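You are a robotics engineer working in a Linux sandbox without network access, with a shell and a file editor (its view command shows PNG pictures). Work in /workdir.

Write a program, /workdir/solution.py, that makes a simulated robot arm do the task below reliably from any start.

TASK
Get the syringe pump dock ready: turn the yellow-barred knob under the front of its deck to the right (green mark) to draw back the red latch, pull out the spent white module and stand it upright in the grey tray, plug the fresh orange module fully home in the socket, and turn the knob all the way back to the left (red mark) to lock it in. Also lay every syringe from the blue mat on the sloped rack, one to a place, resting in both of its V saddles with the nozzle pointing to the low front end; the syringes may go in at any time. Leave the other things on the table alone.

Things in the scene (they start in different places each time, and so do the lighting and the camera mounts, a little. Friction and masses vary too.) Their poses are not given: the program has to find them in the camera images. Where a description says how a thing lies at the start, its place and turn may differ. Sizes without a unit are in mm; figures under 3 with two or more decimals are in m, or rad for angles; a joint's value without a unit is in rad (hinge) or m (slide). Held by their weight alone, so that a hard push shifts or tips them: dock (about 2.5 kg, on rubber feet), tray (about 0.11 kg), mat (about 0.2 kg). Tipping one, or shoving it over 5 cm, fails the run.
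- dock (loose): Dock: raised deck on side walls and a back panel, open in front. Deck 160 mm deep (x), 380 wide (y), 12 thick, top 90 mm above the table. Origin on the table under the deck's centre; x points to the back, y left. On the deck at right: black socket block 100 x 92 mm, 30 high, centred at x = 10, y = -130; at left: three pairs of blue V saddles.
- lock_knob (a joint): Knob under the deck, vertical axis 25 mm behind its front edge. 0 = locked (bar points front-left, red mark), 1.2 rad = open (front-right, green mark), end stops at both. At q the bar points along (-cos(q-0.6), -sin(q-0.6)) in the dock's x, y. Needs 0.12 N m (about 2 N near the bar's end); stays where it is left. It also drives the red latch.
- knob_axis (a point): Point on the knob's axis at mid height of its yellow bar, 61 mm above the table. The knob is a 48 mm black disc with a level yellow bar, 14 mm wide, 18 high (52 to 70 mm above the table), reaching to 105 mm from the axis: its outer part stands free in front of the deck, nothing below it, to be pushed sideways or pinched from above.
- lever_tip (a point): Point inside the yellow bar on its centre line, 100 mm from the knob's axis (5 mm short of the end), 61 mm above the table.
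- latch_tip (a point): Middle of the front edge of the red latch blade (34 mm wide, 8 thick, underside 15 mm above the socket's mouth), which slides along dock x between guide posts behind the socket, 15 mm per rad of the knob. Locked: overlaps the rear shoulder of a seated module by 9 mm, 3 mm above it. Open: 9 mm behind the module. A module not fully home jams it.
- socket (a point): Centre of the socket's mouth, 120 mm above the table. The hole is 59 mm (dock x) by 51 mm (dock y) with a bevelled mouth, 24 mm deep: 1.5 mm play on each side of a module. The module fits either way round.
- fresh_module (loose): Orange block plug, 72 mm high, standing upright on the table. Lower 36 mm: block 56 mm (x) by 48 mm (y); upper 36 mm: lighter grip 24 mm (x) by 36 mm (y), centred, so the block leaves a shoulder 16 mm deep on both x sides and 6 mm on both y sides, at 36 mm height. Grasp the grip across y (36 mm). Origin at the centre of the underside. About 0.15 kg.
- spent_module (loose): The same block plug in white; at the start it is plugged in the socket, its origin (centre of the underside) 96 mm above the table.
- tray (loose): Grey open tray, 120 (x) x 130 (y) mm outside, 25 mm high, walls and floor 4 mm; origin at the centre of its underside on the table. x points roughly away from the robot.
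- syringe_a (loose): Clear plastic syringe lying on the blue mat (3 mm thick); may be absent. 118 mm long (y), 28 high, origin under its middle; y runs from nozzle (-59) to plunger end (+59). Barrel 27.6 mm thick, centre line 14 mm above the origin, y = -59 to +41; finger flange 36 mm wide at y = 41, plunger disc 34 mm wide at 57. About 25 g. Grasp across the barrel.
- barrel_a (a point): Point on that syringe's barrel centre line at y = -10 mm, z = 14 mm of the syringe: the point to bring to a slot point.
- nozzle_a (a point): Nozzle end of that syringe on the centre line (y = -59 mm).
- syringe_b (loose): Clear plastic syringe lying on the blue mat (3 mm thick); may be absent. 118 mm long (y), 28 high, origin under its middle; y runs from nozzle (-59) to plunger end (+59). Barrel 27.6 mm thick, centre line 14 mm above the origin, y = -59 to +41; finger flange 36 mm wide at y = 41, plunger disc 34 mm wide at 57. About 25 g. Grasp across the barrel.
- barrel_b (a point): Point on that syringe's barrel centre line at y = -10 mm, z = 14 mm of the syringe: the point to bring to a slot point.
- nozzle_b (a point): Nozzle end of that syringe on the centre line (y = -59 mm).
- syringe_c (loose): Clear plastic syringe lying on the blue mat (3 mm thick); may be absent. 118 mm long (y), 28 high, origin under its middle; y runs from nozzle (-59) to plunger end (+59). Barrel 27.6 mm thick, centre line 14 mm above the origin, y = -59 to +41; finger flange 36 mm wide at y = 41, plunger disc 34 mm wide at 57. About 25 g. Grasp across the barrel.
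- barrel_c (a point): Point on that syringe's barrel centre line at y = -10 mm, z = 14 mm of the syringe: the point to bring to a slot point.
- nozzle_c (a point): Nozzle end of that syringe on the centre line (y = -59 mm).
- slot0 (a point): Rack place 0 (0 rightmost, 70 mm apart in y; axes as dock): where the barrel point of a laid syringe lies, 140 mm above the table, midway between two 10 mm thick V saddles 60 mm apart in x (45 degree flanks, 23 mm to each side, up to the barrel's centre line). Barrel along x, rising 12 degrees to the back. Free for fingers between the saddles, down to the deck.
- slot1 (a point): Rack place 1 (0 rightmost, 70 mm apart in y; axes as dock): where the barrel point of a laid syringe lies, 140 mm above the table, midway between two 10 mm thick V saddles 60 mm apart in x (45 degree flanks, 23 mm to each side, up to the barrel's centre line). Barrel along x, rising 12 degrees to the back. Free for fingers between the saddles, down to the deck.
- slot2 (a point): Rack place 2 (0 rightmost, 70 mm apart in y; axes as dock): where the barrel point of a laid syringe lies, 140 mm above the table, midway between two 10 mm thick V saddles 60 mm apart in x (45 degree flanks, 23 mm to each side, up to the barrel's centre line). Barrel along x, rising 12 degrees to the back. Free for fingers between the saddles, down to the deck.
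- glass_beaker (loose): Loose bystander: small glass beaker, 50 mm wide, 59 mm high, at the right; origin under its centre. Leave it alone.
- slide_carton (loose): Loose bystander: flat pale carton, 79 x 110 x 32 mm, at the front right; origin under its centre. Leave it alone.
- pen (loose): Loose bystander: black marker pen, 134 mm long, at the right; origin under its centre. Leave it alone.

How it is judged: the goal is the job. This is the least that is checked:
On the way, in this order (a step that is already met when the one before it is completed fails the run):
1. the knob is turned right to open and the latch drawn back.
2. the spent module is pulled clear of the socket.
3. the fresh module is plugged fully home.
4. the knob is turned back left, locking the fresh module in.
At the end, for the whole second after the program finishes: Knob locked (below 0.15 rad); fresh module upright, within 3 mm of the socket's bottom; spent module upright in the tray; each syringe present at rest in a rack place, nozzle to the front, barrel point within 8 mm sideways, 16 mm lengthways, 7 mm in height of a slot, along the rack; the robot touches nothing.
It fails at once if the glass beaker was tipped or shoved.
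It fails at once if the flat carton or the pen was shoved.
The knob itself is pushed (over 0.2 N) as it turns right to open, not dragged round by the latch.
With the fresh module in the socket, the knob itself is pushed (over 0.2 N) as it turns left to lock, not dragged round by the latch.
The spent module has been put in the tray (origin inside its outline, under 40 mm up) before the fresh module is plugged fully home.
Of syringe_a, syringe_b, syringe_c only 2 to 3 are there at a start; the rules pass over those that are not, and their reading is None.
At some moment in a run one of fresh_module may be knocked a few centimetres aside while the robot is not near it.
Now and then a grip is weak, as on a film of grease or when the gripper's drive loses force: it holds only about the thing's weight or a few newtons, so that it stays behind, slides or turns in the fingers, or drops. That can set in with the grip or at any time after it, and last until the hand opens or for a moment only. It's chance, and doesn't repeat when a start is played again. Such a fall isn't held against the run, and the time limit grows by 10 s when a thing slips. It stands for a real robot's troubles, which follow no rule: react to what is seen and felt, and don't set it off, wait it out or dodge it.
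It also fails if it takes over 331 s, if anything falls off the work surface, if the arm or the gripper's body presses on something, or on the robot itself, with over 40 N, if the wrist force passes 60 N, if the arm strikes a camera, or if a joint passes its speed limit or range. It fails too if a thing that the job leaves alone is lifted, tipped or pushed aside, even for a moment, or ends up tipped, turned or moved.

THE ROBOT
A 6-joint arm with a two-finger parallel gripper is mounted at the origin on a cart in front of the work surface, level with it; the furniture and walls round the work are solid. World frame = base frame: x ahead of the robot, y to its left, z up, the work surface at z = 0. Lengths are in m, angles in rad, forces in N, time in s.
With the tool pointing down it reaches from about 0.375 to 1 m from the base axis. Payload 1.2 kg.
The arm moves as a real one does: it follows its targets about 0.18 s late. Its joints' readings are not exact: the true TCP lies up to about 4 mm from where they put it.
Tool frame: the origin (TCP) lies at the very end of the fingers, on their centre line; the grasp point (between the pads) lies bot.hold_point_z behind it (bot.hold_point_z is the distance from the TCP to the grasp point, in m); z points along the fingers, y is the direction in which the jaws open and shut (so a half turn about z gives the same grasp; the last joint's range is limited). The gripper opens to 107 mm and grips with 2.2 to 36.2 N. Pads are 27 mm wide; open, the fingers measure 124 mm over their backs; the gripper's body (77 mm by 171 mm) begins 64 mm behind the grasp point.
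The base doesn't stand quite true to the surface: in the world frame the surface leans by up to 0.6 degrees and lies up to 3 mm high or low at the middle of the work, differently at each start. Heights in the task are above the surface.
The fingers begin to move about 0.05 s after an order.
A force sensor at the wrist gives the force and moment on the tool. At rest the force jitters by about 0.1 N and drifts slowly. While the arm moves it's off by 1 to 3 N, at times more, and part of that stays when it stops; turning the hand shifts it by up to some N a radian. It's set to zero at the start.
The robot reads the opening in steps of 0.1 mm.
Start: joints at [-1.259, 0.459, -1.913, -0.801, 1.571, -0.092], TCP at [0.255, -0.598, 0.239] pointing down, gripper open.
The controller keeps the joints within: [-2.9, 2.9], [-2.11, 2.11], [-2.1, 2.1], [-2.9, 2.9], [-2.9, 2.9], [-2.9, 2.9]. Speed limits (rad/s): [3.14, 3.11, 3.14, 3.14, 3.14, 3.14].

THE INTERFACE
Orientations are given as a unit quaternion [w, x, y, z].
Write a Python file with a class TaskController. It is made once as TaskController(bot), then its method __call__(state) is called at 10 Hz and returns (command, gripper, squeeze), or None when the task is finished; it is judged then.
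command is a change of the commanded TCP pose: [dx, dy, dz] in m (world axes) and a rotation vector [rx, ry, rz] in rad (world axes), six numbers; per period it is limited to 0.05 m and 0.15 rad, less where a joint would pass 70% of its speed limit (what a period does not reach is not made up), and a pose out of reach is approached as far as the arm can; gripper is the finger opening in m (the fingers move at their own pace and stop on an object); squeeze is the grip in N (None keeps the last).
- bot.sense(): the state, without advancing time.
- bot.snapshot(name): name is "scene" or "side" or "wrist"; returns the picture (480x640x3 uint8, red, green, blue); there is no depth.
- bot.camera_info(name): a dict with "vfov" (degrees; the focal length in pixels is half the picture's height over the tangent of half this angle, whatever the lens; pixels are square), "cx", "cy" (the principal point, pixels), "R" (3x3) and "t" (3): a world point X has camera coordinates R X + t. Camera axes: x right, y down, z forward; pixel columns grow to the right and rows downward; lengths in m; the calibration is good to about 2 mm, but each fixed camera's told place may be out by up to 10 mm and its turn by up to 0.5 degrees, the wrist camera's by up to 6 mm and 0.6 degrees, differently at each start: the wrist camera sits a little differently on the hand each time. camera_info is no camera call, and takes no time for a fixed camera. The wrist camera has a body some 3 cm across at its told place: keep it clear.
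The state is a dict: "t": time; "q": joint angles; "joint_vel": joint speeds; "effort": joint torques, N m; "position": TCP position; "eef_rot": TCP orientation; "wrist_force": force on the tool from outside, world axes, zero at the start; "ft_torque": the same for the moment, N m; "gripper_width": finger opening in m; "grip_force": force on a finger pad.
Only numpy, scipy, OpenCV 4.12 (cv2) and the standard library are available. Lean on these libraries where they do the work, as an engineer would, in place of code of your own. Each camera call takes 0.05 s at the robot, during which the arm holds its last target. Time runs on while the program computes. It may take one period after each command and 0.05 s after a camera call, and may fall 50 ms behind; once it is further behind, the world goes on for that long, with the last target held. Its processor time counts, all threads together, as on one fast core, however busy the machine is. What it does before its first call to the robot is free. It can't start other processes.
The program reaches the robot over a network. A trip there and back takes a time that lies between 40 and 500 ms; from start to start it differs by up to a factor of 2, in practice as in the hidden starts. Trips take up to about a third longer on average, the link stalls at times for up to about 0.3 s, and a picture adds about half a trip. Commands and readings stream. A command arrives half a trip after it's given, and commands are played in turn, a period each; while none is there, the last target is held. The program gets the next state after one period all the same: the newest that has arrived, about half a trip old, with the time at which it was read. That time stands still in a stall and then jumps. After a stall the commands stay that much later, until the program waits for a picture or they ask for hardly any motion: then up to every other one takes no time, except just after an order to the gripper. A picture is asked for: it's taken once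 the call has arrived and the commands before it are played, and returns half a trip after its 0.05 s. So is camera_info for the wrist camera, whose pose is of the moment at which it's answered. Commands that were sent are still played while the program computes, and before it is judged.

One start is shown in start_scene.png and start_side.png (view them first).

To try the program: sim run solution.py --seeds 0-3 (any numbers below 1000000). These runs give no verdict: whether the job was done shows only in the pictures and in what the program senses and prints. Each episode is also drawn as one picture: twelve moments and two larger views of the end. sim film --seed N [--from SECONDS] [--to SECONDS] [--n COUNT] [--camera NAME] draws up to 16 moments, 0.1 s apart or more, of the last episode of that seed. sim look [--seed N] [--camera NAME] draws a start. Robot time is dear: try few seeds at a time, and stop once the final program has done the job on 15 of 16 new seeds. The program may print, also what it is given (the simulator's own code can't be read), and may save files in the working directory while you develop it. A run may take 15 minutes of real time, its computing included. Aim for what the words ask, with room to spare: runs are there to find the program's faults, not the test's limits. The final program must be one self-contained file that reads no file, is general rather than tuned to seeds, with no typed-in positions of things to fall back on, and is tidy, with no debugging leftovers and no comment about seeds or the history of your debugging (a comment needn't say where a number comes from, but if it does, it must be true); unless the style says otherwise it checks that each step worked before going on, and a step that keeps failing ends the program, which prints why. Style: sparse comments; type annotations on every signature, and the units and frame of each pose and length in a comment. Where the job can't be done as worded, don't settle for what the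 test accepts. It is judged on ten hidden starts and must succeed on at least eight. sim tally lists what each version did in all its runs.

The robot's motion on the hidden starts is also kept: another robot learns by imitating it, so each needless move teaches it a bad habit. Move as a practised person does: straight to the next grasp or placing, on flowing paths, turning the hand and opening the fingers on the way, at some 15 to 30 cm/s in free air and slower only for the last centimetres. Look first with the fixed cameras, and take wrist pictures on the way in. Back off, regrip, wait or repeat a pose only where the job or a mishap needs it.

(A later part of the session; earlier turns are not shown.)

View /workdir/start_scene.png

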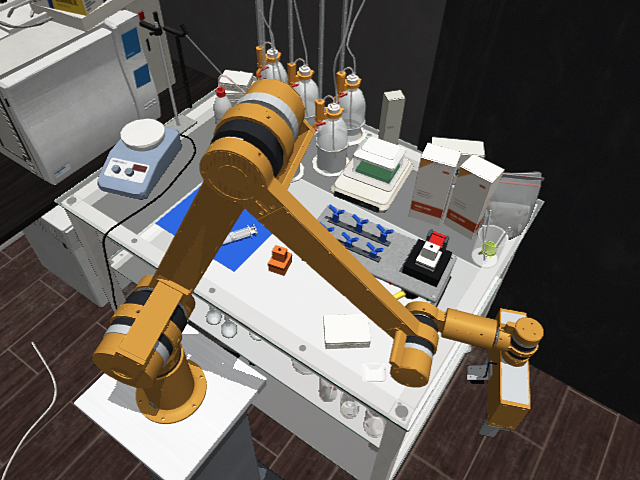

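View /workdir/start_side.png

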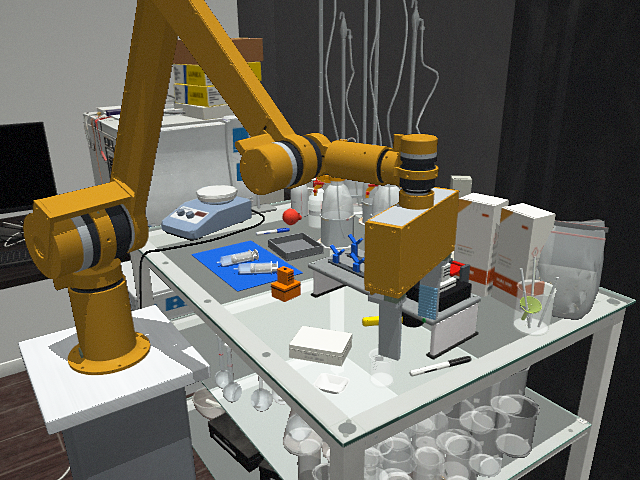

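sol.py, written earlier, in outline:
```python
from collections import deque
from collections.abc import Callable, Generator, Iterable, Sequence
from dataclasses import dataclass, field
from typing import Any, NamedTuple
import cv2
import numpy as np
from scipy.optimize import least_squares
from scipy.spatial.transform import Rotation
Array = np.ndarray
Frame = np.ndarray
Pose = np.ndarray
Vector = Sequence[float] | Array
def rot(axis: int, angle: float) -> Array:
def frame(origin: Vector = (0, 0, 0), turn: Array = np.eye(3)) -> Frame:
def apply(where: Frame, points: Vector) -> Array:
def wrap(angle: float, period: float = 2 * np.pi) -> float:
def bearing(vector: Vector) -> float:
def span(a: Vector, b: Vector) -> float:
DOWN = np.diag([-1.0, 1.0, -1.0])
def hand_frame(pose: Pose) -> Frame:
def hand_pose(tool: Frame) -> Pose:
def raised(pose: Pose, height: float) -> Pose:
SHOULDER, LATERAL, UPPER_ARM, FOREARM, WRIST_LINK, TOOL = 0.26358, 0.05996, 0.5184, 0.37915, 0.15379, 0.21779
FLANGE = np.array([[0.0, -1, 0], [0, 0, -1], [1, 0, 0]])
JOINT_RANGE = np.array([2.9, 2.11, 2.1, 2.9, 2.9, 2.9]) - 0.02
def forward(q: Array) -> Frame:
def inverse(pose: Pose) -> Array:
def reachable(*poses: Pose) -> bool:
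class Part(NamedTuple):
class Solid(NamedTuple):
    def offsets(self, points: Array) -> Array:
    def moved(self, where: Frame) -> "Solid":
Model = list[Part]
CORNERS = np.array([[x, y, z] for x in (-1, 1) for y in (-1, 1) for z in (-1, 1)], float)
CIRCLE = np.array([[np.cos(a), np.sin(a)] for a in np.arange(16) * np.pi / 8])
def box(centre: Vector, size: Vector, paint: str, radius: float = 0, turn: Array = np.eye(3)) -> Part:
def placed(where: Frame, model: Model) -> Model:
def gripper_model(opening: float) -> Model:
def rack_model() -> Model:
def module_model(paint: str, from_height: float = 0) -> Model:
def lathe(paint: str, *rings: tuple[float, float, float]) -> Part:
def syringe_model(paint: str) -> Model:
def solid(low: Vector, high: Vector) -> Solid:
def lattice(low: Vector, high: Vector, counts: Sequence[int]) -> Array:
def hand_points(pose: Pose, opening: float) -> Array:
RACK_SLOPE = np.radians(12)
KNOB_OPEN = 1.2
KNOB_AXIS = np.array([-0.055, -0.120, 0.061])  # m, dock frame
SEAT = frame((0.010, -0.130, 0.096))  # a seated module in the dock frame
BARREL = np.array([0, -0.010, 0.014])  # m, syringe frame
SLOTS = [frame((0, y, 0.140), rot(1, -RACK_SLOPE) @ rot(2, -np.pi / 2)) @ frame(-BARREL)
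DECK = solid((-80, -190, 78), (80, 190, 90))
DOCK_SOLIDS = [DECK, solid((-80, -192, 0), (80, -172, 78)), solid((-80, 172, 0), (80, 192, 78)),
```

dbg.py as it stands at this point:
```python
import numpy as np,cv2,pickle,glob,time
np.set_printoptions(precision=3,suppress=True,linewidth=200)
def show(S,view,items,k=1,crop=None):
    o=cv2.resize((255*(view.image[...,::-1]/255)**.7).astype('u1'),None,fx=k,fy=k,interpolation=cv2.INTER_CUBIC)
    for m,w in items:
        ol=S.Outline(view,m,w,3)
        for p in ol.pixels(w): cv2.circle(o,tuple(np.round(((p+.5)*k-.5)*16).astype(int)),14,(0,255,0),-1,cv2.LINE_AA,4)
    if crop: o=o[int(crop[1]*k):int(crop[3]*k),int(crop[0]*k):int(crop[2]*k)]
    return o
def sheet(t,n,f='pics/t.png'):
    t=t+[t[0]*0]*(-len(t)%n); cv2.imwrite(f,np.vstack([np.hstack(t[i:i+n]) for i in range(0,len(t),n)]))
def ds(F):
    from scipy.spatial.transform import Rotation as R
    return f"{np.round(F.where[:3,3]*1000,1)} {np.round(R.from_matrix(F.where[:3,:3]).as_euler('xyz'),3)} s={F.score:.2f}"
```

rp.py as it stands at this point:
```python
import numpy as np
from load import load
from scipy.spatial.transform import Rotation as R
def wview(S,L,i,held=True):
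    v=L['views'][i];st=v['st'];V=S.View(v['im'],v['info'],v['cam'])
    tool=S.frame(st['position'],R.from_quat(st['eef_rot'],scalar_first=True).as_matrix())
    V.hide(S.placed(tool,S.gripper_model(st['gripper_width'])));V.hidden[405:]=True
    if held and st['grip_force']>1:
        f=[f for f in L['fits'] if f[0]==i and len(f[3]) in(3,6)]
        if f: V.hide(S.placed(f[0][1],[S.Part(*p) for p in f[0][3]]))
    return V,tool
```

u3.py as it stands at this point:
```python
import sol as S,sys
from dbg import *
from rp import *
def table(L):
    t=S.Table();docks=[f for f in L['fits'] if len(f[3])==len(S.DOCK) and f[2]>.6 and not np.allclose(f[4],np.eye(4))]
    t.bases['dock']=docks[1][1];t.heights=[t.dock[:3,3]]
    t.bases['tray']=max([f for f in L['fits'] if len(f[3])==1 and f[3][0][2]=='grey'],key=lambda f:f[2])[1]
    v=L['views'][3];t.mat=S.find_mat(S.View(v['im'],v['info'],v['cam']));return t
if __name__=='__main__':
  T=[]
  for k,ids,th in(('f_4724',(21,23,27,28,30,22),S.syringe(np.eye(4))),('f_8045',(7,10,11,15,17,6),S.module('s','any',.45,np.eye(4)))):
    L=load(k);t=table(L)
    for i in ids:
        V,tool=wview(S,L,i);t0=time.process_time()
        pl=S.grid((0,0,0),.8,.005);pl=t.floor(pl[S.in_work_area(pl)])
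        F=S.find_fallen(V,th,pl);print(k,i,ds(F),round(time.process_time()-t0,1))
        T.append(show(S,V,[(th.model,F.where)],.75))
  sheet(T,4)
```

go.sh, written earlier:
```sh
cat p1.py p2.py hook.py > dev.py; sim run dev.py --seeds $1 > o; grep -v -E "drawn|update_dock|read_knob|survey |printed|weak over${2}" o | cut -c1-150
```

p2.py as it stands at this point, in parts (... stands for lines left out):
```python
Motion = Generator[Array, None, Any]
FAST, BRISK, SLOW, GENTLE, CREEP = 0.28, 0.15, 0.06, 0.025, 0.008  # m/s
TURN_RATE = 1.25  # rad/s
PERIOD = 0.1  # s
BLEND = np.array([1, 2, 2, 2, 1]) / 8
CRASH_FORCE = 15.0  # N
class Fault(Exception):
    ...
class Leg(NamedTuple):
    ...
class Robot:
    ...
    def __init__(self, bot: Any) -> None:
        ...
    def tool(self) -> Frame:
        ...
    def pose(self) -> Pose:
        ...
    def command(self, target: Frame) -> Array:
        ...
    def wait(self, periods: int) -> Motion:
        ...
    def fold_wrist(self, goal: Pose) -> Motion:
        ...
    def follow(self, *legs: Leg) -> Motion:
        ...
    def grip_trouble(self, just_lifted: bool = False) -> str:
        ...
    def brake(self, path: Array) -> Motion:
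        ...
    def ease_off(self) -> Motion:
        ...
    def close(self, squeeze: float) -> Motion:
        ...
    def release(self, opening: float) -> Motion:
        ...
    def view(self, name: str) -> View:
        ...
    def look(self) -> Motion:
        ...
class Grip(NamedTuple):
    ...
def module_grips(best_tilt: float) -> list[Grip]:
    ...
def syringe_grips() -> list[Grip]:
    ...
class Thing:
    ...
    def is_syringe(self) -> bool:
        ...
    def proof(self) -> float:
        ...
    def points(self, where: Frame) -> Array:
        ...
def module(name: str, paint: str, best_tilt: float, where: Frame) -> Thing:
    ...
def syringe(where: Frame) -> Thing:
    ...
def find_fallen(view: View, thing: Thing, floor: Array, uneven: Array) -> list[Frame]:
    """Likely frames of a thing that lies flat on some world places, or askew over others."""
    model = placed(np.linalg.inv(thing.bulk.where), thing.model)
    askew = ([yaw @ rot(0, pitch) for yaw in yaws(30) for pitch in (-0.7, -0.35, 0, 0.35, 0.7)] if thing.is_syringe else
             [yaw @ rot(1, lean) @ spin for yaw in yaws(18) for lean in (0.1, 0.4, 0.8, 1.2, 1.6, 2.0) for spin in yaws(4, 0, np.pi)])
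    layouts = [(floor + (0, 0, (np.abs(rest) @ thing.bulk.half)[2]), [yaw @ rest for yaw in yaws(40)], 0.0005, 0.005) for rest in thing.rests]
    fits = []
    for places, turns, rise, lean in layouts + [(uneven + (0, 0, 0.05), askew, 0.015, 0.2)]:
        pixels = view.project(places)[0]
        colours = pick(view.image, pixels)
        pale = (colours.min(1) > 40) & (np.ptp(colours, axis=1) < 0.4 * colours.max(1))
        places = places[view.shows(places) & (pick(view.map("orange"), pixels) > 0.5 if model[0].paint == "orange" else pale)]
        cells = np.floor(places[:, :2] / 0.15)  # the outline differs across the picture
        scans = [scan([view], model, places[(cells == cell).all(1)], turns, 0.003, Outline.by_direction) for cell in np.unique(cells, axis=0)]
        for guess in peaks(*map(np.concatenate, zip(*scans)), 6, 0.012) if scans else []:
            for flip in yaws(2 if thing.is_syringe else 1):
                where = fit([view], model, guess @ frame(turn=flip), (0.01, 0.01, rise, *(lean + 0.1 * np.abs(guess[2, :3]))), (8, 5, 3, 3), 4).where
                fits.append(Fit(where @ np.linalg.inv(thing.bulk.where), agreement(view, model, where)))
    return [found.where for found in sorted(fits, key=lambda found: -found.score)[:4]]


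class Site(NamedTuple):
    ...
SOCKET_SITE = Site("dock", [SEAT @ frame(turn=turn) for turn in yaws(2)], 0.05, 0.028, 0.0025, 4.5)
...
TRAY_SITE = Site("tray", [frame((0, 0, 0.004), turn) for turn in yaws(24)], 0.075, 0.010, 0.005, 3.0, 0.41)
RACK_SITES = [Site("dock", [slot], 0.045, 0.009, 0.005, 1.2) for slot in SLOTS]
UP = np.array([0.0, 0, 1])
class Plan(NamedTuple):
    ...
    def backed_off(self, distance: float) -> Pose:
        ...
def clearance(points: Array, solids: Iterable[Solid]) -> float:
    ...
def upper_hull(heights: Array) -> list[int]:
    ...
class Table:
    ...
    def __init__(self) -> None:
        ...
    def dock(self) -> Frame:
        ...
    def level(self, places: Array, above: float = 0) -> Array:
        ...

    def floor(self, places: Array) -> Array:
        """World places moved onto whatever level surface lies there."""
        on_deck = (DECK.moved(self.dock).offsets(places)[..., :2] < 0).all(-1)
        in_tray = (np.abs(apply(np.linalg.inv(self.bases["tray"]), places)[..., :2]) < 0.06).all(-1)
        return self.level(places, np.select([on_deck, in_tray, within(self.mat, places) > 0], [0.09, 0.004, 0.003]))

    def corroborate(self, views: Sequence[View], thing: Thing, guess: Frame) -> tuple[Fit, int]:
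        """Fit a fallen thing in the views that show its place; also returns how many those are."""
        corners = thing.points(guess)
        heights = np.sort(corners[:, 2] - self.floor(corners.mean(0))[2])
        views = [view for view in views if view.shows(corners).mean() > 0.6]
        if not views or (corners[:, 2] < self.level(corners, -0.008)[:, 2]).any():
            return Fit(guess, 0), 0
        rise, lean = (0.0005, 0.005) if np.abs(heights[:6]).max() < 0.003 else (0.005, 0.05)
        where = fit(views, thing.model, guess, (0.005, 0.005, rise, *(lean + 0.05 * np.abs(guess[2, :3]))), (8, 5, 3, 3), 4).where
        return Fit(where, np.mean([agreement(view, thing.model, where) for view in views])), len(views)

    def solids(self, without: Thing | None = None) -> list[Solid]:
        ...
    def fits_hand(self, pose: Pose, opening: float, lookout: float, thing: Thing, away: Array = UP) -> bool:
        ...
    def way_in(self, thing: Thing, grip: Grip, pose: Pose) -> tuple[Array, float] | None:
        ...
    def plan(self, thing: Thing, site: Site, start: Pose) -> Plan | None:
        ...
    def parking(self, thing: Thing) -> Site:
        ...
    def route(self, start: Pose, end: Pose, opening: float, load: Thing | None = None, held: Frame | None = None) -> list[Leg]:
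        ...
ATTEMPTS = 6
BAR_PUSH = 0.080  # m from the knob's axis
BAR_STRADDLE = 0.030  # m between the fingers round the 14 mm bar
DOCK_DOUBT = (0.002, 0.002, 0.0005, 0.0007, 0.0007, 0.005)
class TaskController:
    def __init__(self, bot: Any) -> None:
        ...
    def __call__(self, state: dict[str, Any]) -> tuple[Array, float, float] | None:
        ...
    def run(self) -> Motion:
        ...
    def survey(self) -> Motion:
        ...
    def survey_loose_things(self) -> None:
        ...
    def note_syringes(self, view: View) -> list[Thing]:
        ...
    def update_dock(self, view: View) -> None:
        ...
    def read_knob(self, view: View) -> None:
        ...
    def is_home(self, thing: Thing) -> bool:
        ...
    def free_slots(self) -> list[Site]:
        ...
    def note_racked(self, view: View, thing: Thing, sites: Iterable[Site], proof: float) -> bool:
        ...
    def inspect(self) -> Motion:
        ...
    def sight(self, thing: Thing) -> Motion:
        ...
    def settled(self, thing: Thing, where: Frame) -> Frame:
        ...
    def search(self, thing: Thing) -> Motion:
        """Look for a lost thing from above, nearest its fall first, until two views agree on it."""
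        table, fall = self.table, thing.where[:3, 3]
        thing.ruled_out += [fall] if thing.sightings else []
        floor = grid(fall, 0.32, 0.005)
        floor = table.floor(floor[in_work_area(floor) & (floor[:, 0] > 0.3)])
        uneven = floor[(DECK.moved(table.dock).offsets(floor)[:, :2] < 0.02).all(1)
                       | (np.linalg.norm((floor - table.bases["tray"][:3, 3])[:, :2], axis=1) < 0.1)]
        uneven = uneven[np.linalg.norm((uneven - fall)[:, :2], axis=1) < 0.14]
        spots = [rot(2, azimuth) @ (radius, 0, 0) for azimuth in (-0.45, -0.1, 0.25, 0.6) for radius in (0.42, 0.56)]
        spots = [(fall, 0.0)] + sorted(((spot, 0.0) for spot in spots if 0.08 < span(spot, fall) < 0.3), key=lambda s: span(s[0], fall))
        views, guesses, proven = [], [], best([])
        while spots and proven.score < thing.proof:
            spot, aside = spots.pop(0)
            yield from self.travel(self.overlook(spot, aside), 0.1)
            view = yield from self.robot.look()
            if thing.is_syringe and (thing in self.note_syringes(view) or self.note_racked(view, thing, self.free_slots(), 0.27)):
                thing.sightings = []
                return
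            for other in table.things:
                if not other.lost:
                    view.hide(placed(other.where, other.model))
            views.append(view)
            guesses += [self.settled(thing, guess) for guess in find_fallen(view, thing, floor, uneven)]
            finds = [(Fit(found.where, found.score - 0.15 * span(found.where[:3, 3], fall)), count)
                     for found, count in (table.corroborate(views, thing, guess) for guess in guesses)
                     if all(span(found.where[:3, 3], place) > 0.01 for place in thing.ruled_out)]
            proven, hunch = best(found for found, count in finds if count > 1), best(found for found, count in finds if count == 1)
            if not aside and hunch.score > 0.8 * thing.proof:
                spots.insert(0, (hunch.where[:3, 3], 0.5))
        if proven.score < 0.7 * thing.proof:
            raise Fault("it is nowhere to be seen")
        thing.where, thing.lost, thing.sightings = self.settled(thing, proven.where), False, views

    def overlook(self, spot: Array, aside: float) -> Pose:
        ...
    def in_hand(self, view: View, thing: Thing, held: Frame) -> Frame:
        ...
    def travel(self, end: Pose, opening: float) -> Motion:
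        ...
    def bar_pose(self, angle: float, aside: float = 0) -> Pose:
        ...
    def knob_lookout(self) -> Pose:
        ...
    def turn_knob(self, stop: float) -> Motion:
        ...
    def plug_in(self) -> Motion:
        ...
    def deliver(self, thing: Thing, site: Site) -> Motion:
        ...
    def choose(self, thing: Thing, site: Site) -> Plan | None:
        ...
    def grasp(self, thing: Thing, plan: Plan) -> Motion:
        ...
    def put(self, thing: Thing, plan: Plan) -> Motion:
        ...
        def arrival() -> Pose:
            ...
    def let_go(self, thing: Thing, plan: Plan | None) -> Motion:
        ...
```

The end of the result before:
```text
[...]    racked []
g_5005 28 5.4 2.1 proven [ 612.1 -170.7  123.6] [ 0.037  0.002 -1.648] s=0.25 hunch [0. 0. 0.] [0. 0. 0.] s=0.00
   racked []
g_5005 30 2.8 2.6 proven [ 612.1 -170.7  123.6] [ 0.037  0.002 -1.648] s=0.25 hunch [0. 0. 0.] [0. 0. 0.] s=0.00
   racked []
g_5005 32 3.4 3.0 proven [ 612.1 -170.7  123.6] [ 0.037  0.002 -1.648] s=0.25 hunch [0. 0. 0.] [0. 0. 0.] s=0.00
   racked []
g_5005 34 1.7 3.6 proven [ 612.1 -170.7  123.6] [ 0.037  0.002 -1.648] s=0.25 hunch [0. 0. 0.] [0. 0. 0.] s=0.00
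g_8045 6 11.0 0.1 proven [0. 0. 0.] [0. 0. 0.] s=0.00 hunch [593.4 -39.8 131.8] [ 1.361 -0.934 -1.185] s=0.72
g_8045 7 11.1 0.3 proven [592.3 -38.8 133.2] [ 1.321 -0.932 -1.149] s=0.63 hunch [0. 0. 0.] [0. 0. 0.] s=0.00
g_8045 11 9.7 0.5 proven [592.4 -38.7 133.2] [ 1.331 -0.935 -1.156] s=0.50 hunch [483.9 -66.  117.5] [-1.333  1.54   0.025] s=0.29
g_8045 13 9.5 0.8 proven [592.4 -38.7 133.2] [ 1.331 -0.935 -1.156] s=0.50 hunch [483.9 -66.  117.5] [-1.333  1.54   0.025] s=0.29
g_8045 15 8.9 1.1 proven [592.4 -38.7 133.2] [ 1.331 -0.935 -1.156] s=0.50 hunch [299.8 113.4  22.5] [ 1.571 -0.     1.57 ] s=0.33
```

```bash
cd /workdir && cat > u12.py <<'E'
import sol as S,sys,cProfile,pstats
from dbg import *
from rp import *
from u3 import table
for k,i,th,fall in(('g_4724',21,S.syringe(np.eye(4)),(.5,.1,0)),('g_8045',6,S.module('s','faint',.45,np.eye(4)),(.57,0,0))):
    L=load(k);t=table(L);fall=np.array(fall)
    floor=S.grid(fall,.32,.005);floor=t.floor(floor[S.in_work_area(floor)&(floor[:,0]>.3)])
    un=floor[(S.DECK.moved(t.dock).offsets(floor)[:,:2]<.02).all(1)];un=un[np.linalg.norm((un-fall)[:,:2],axis=1)<.14]
    V,_=wview(S,L,i);cProfile.run('S.find_fallen(V,th,floor,un)','prof');pstats.Stats('prof').sort_stats('cumtime').print_stats(12)
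E
python3 u12.py | grep -E "sol.py|seconds" | cut -c1-120
```

```text
         1590755 function calls (1590350 primitive calls) in 8.429 seconds
        1    0.007    0.007    8.429    8.429 /workdir/sol.py:807(find_fallen)
       19    0.360    0.019    6.923    0.364 /workdir/sol.py:427(scan)
     1210    0.815    0.001    4.017    0.003 /workdir/sol.py:337(__init__)
     1114    1.069    0.001    2.608    0.002 /workdir/sol.py:397(by_direction)
     1114    0.543    0.000    1.274    0.001 /workdir/sol.py:290(edge_maps)
       24    0.006    0.000    1.099    0.046 /workdir/sol.py:404(fit)
    30268    1.090    0.000    1.090    0.000 /workdir/sol.py:257(project)
     2420    0.235    0.000    0.690    0.000 /workdir/sol.py:307(cover)
         1948051 function calls (1947735 primitive calls) in 12.486 seconds
        1    0.014    0.014   12.485   12.485 /workdir/sol.py:807(find_fallen)
       40    0.902    0.023   11.410    0.285 /workdir/sol.py:427(scan)
     3288    0.977    0.000    4.898    0.001 /workdir/sol.py:337(__init__)
     3192    2.506    0.001    4.365    0.001 /workdir/sol.py:397(by_direction)
    38342    2.024    0.000    2.024    0.000 /workdir/sol.py:257(project)
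     3192    0.518    0.000    1.293    0.000 /workdir/sol.py:290(edge_maps)
     6576    0.384    0.000    1.011    0.000 /workdir/sol.py:307(cover)
    13352    0.183    0.000    0.866    0.000 /workdir/sol.py:321(pixel_index)
       24    0.004    0.000    0.726    0.030 /workdir/sol.py:404(fit)
```

```bash
cd /workdir && python3 - <<'E'
def sub(s,a,b):
    assert s.count(a)==1,(s.count(a),a)
    return s.replace(a,b)
s=open('p2.py').read()
a=s.index("        floor = grid(fall, 0.32");b=s.index("        spots = [rot(2")
s=s[:a]+s[b:]
s=sub(s,'''            guesses += [self.settled(thing, guess) for guess in find_fallen(view, thing, floor, uneven)]
            finds = [(Fit(found.where, found.score - 0.15 * span(found.where[:3, 3], fall)), count)
                     for found, count in (table.corroborate(views, thing, guess) for guess in guesses)
                     if all(span(found.where[:3, 3], place) > 0.01 for place in thing.ruled_out)]
            proven, hunch = best(found for found, count in finds if count > 1), best(found for found, count in finds if count == 1)
''','''            fresh = [self.settled(thing, guess) for guess in find_fallen(view, thing, *table.landings(spot, 0.06 if aside else 0.16))]
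            guesses += [guess for guess in fresh if all(span(guess[:3, 3], place) > 0.01 for place in thing.ruled_out)]
            finds = [(Fit(found.where, found.score - 0.15 * span(found.where[:3, 3], fall)), count)
                     for found, count in (table.corroborate(views, thing, guess) for guess in guesses)]
            proven = best(found for found, count in finds if count > 1)
            hunch = best(found for found, count in finds[-len(fresh):] if count == 1)
''')
s=sub(s,'''    def corroborate(self''','''    def landings(self, centre: Array, radius: float) -> tuple[Array, Array]:
        """World places within a radius (m) that a thing may have fallen on, and those on which it may lie askew."""
        places = grid(centre, radius, 0.005)
        off_deck = DECK.moved(self.dock).offsets(places)
        places = self.floor(places[in_work_area(places) & (places[:, 0] > 0.3) & ((off_deck[:, 0] < 0.04) | (places[:, 0] < self.dock[0, 3] + 0.12))])
        in_tray = np.linalg.norm((places - self.bases["tray"][:3, 3])[:, :2], axis=1) < 0.1
        return places, places[in_tray | (DECK.moved(self.dock).offsets(places)[:, :2] < 0.02).all(1)]

    def corroborate(self''')
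s=sub(s,'''        off_deck = DECK.moved(self.dock).offsets(places)
        places = self.floor(places[in_work_area(places) & (places[:, 0] > 0.3) & ((off_deck[:, 0] < 0.04) | (places[:, 0] < self.dock[0, 3] + 0.12))])
''','''        places = self.floor(places[in_work_area(places) & (places[:, 0] > 0.3) & (places[:, 0] < self.dock[0, 3] + 0.14)])
''')
s=sub(s,"cells = np.floor(places[:, :2] / 0.15)  #","cells = np.floor((places - floor.mean(0))[:, :2] / 0.17)  #")
s=sub(s,'''                fits.append(Fit(where @ np.linalg.inv(thing.bulk.where), agreement(view, model, where)))
''','''                fits.append(Fit(where @ np.linalg.inv(thing.bulk.where), agreement(view, model, where)))
        if best(fits).score > 1.4 * thing.proof:
            break
''')
open('p2.py','w').write(s)
E
echo '{}' > drops.json; bash go.sh 9-14 "|in_hand"
```

```text
seed 9: ran (72.2 s, 2.41 s of it while the program computed)
  peaks (forces smoothed over 0.04 s; joint_speed as a share of its limit): {'wrist_N': 10.8, 'joint_speed': 0.47}
    d/q_4469.pk
    11.5 sight spent module[ 657.5 -278.7   95.1] [-0.003  0.012  0.088] [0.98]
    13.5 grasp [ 0.6615 -0.2782  0.1422  0.0898  0.4378 -0.0034] w=0.036 skew=0.0 o=0.054 tray []
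    20.1 put [-0.1  0.9 -1.2] [-0.     0.001  0.001] [0.88, 0.88]
    20.3 survey_loose_things [[0.627, 0.306], [0.436, 0.364], [0.424, 0.184], [0.456, 0.269], [0.428, 0.009]] [0.97, 0.47, 0.7, 0.71, 0.85, 0.65, 0.81
    23.2 sight fresh module[428.3   6.8   1.2] [-0.     0.004  0.736] [0.97, 0.49]
    25.1 grasp [ 0.4299  0.0083  0.046   0.7359  0.2463 -0.0003] w=0.036 skew=0.0 o=0.054 dock []
    30.8 put [ 0.  -0.1  0.9] [ 0.  0. -0.] []
    32.5 plug_in [ 0.1 -0.2 -0.4] [0.004 0.005 0.004] [0.73]
    38.9 sight syringe[422.9 179.4   3.1] [ 0.001  0.001 -2.139] [0.67, 0.26, 0.62, 0.25, 0.7, 0.4]
    41.1 grasp [ 0.417   0.1831  0.0091 -0.5687  0.0005  0.0005] w=0.0274 skew=0 o=0.045 dock []
    46.1 put [0.4 0.4 1.9] [-0.     0.001 -0.   ] []
    49.1 sight syringe[457.8 265.3   2.5] [-0.001  0.    -1.674] [0.64, 0.28, 0.82, 0.27]
    51.2 grasp [ 0.4508  0.266   0.0085 -0.1035 -0.0006  0.0005] w=0.0274 skew=0 o=0.045 dock []
    56.3 put [0.4 0.3 1.5] [-0.     0.001 -0.001] []
    60.1 sight syringe[450.1 359.7   2.4] [0.001 0.001 1.501] [0.67, 0.34, 0.0, 0.0]
    62.2 grasp [0.4571 0.3592 0.0084 3.0715 0.0015 0.0006] w=0.0274 skew=0 o=0.045 dock []
    68.1 put [0.3 0.3 1.4] [-0.     0.    -0.001] []
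    70.5 inspect (True, [(False, [-0.0, 141.0, 139.0]), (False, [5.0, -2.0, 138.0]), (False, [1.0, 70.0, 139.0])]) [0.37, 0.22, 0.13, 0.26, 0.18, 0.15
    Done: the dock is ready
seed 10: ran (78.93 s, 2.38 s of it while the program computed)
  peaks (forces smoothed over 0.04 s; joint_speed as a share of its limit): {'wrist_N': 13.41, 'joint_speed': 0.48}
    d/q_2794.pk
    11.1 sight spent module[ 631.6 -304.6   95.4] [0.001 0.009 0.097] [0.99]
    12.9 grasp [ 0.6355 -0.3043  0.1425  0.096   0.441   0.0014] w=0.036 skew=0.0 o=0.054 tray []
    13.8 WEAK 10.8 tick 10
    19.2 put [-0.   1.   1.9] [-0.     0.     0.001] [0.63, 0.58]
    19.4 survey_loose_things [[0.626, 0.281], [0.458, 0.254], [0.437, 0.167], [0.443, 0.332], [0.462, -0.1]] [1.0, 0.66, 0.83, 0.61, 0.82, 0.6, 0.9, 0
    22.4 sight fresh module[ 461.9 -101.2    2.3] [ 0.006 -0.003  1.856] [0.97, 0.96]
    24.2 grasp [ 0.4628 -0.1032  0.047  -1.2838  0.2469 -0.0061] w=0.036 skew=0.0 o=0.054 dock []
    24.4 WEAK 4.8 tick 3
    Trouble with the fresh module: the grip went slack
    26.8 sight fresh module[ 460.2 -101.3    2.6] [ 0.012 -0.002  1.85 ] [0.99, 0.34]
    28.6 grasp [ 0.4613 -0.1031  0.0474 -1.289   0.2476 -0.0119] w=0.036 skew=0.0 o=0.054 dock []
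    34.1 put [0.1 0.1 1.4] [-0.001 -0.    -0.   ] []
    36.0 plug_in [ 0.1 -0.4 -0.5] [0.01  0.009 0.004] [0.73]
    42.3 sight syringe[437.  165.1   6. ] [ 0.002  0.    -1.621] [0.9, 0.26, 0.62, 0.28, 0.56, 0.36]
    44.4 grasp [ 0.43    0.1655  0.012  -0.0502  0.0021  0.0004] w=0.0274 skew=0 o=0.045 dock []
    49.2 put [0.5 0.4 1.5] [-0.     0.001 -0.001] []
    52.1 sight syringe[459.7 252.5   6. ] [-0.001 -0.     2.11 ] [0.61, 0.32, 0.61, 0.29]
    54.3 grasp [0.4657 0.2561 0.012  0.5387 0.0009 0.0003] w=0.0274 skew=0 o=0.045 dock []
    60.7 put [0.5 0.2 0.4] [ 0.    -0.001 -0.001] []
    64.6 sight syringe[446.7 328.6   6.3] [ 0.    -0.     1.868] [0.88, 0.39]
    66.7 grasp [ 0.4534  0.3306  0.0123  0.2973 -0.0002  0.0005] w=0.0274 skew=0 o=0.045 dock []
    72.9 put [0.4 0.3 0.9] [ 0.    -0.001 -0.001] []
    77.3 inspect (True, [(False, [1.0, 70.0, 139.0]), (False, [4.0, -1.0, 138.0]), (False, [1.0, 141.0, 138.0])]) [0.38, 0.38, 0.25, 0.27, 0.16, 0.17,
    Done: the dock is ready
seed 11: ran (54.96 s, 2.23 s of it while the program computed)
  peaks (forces smoothed over 0.04 s; joint_speed as a share of its limit): {'wrist_N': 12.23, 'joint_speed': 0.52}
    d/q_4806.pk
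    11.2 sight spent module[ 559.3 -276.5   94.6] [-0.005  0.005 -0.137] [0.99]
    13.1 grasp [ 0.563  -0.2767  0.1417 -0.1347  0.4452 -0.0055] w=0.036 skew=0.0 o=0.054 tray []
    19.6 put [-0.1  0.6 -1.7] [-0.     0.     0.001] [0.99, 0.99]
    19.9 survey_loose_things [[0.61, 0.255], [0.424, 0.259], [0.457, 0.343], [0.44, 0.178], [0.451, -0.025]] [1.0, 0.66, 0.71, 0.81, 0.79, 0.79, 0.91,
    22.6 sight fresh module[453.7 -27.   -2.1] [0.003 0.005 1.87 ] [0.99, 0.43]
    24.5 grasp [ 0.4543 -0.0286  0.0426 -1.2711  0.2547 -0.0027] w=0.036 skew=0.0 o=0.054 dock []
    30.0 put [0.1 0.2 0.8] [-0.    -0.001 -0.   ] []
    31.6 plug_in [ 0.1 -0.2 -0.7] [0.007 0.006 0.004] [0.69]
    37.8 sight syringe[444.  177.7   0.2] [ 0.002  0.    -1.633] [0.66, 0.24, 0.61, 0.27, 0.67, 0.26]
    39.9 grasp [ 0.437   0.1781  0.0062 -0.0618  0.0019  0.0004] w=0.0274 skew=0 o=0.045 dock []
    44.9 put [0.3 0.3 1.3] [-0.     0.001 -0.001] []
    49.0 sight syringe[432.2 259.3   0. ] [0.002 0.001 1.863] [0.28, 0.33, 0.72, 0.28, 0.32, 0.26]
    Trouble with the syringe: the fingers closed to 31 mm
    52.9 sight syringe[425.2 260.   -9.5] [0.001 0.    1.825] [0.3, 0.23, 0.23, 0.22, 0.09, 0.15, 0.72, 0.59]
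    There is no room to grasp the syringe
    Stopped: the syringe could not be put in its place
seed 12: ran (69.77 s, 2.27 s of it while the program computed)
  peaks (forces smoothed over 0.04 s; joint_speed as a share of its limit): {'wrist_N': 14.07, 'joint_speed': 0.49}
    d/q_3153.pk
    11.5 sight spent module[ 577.8 -253.    98.5] [-0.008  0.003 -0.097] [0.97]
    13.5 grasp [ 0.5814 -0.253   0.1456 -0.0931  0.4469 -0.0086] w=0.036 skew=0.0 o=0.054 tray []
    20.1 put [-0.   0.9 -2.3] [-0.     0.001  0.001] [0.88, 0.86]
    20.4 survey_loose_things [[0.61, 0.272], [0.442, 0.35], [0.449, 0.165], [0.428, 0.258], [0.441, 0.064]] [0.97, 0.53, 0.68, 0.58, 0.89, 0.59, 0.45,
    22.9 sight fresh module[443.6  64.8   1. ] [-0.008 -0.002  0.873] [0.96, 0.47]
    24.9 grasp [ 0.4445  0.0665  0.0457  0.8755  0.2516 -0.0081] w=0.036 skew=0.0 o=0.054 dock []
    30.4 put [-0.3 -0.2  1.3] [ 0.001  0.001 -0.   ] []
    32.2 plug_in [ 0.1 -0.3 -0.7] [0.011 0.005 0.002] [0.72]
    38.5 sight syringe[451.2 165.8   3.8] [ 0.003  0.    -1.919] [0.72, 0.28, 0.68, 0.29]
    40.6 grasp [ 0.4446  0.1682  0.0097 -0.3478  0.0034  0.0003] w=0.0274 skew=0 o=0.045 dock []
    45.4 put [0.5 0.6 2.1] [ 0.     0.    -0.001] []
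    48.3 sight syringe[431.6 257.2   3.4] [ 0.002  0.    -1.864] [0.64, 0.28, 0.58, 0.27]
    50.5 grasp [ 0.4249  0.2592  0.0094 -0.2927  0.002   0.0005] w=0.0274 skew=0 o=0.045 dock []
    55.5 put [0.5 0.6 1.2] [ 0.     0.001 -0.001] []
    58.5 sight syringe[450.5 353.7   2.9] [ 0.001  0.001 -1.585] [0.64, 0.3]
    60.6 grasp [ 0.4435  0.3538  0.0089 -0.0138  0.001   0.0005] w=0.0274 skew=0 o=0.045 dock []
    65.7 put [0.2 0.3 0.8] [-0.     0.001 -0.001] []
    68.1 inspect (True, [(False, [1.0, 141.0, 139.0]), (False, [3.0, -1.0, 138.0]), (False, [6.0, 69.0, 138.0])]) [0.1, 0.23, 0.41, 0.25, 0.03, 0.11, 
    Done: the dock is ready
seed 13: ran (60.23 s, 2.07 s of it while the program computed)
  peaks (forces smoothed over 0.04 s; joint_speed as a share of its limit): {'wrist_N': 10.71, 'joint_speed': 0.48}
    d/q_7280.pk
    11.0 sight spent module[ 633.8 -267.6   94.5] [ 0.001  0.012 -0.043] [0.96]
    12.9 grasp [ 0.6379 -0.2678  0.1416 -0.0431  0.4381  0.0008] w=0.036 skew=0.0 o=0.054 tray []
    18.8 put [0.  0.9 2.5] [-0.     0.     0.001] [0.69, 0.69]
    19.0 survey_loose_things [[0.619, 0.271], [0.412, 0.321], [0.418, 0.218], [0.468, -0.068]] [1.0, 0.52, 0.91, 0.62, 0.85, 0.5]
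    22.0 sight fresh module[468.2 -68.7   1.8] [0.002 0.001 0.435] [0.97, 0.49]
    24.1 grasp [ 0.4701 -0.0679  0.0466  0.4343  0.249   0.002 ] w=0.036 skew=0.0 o=0.054 dock []
    29.2 put [-0.  -0.2  1.2] [ 0.     0.001 -0.   ] []
    30.9 plug_in [ 0.1 -0.2 -0.4] [0.005 0.006 0.003] [0.74]
    37.1 sight syringe[421.6 214.6   5.5] [-0.    -0.001  1.911] [0.66, 0.28, 0.71, 0.27]
    39.2 grasp [0.4282 0.217  0.0115 0.3403 0.0002 0.0005] w=0.0274 skew=0 o=0.045 dock []
    45.6 put [0.1 0.3 1.1] [-0. -0. -0.] []
    49.4 sight syringe[415.2 319.7   5.9] [ 0.     0.001 -1.558] [0.88, 0.31, 0.25, 0.23, 0.09, 0.24]
    51.5 grasp [0.4082 0.3196 0.0119 0.0127 0.0005 0.0006] w=0.0274 skew=0 o=0.045 dock []
    56.5 put [0.5 0.6 1.6] [-0.     0.001 -0.001] []
    58.6 inspect (True, [(False, [5.0, 70.0, 138.0]), (False, [-0.0, -1.0, 139.0])]) [0.35, 0.42, 0.28, 0.33, 0.18, 0.3, 0.18, 0.73]
    Done: the dock is ready
seed 14: ran (70.24 s, 4.03 s of it while the program computed)
  peaks (forces smoothed over 0.04 s; joint_speed as a share of its limit): {'wrist_N': 11.59, 'joint_speed': 0.45}
    d/q_9482.pk
    11.5 sight spent module[ 650.4 -262.3   97.2] [-0.005  0.005  0.113] [0.96]
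    13.4 grasp [ 0.654  -0.2616  0.1443  0.1149  0.4449 -0.005 ] w=0.036 skew=0.0 o=0.054 tray []
    20.0 put [-0.1  0.7 -1.5] [-0.     0.     0.001] [0.98, 0.52]
    20.3 survey_loose_things [[0.624, 0.271], [0.443, 0.25], [0.43, 0.342], [0.448, 0.18], [0.495, -0.021]] [0.94, 0.7, 0.94, 0.52, 0.77, 0.9, 0.73, 0
    Trouble with the fresh module: it is not where it was
    Trouble with the fresh module: it is nowhere to be seen
    Trouble with the fresh module: it is nowhere to be seen
    Trouble with the fresh module: it is nowhere to be seen
    Trouble with the fresh module: it is nowhere to be seen
    Trouble with the fresh module: it is nowhere to be seen
    Stopped: the fresh module could not be put in its place
6 run
```

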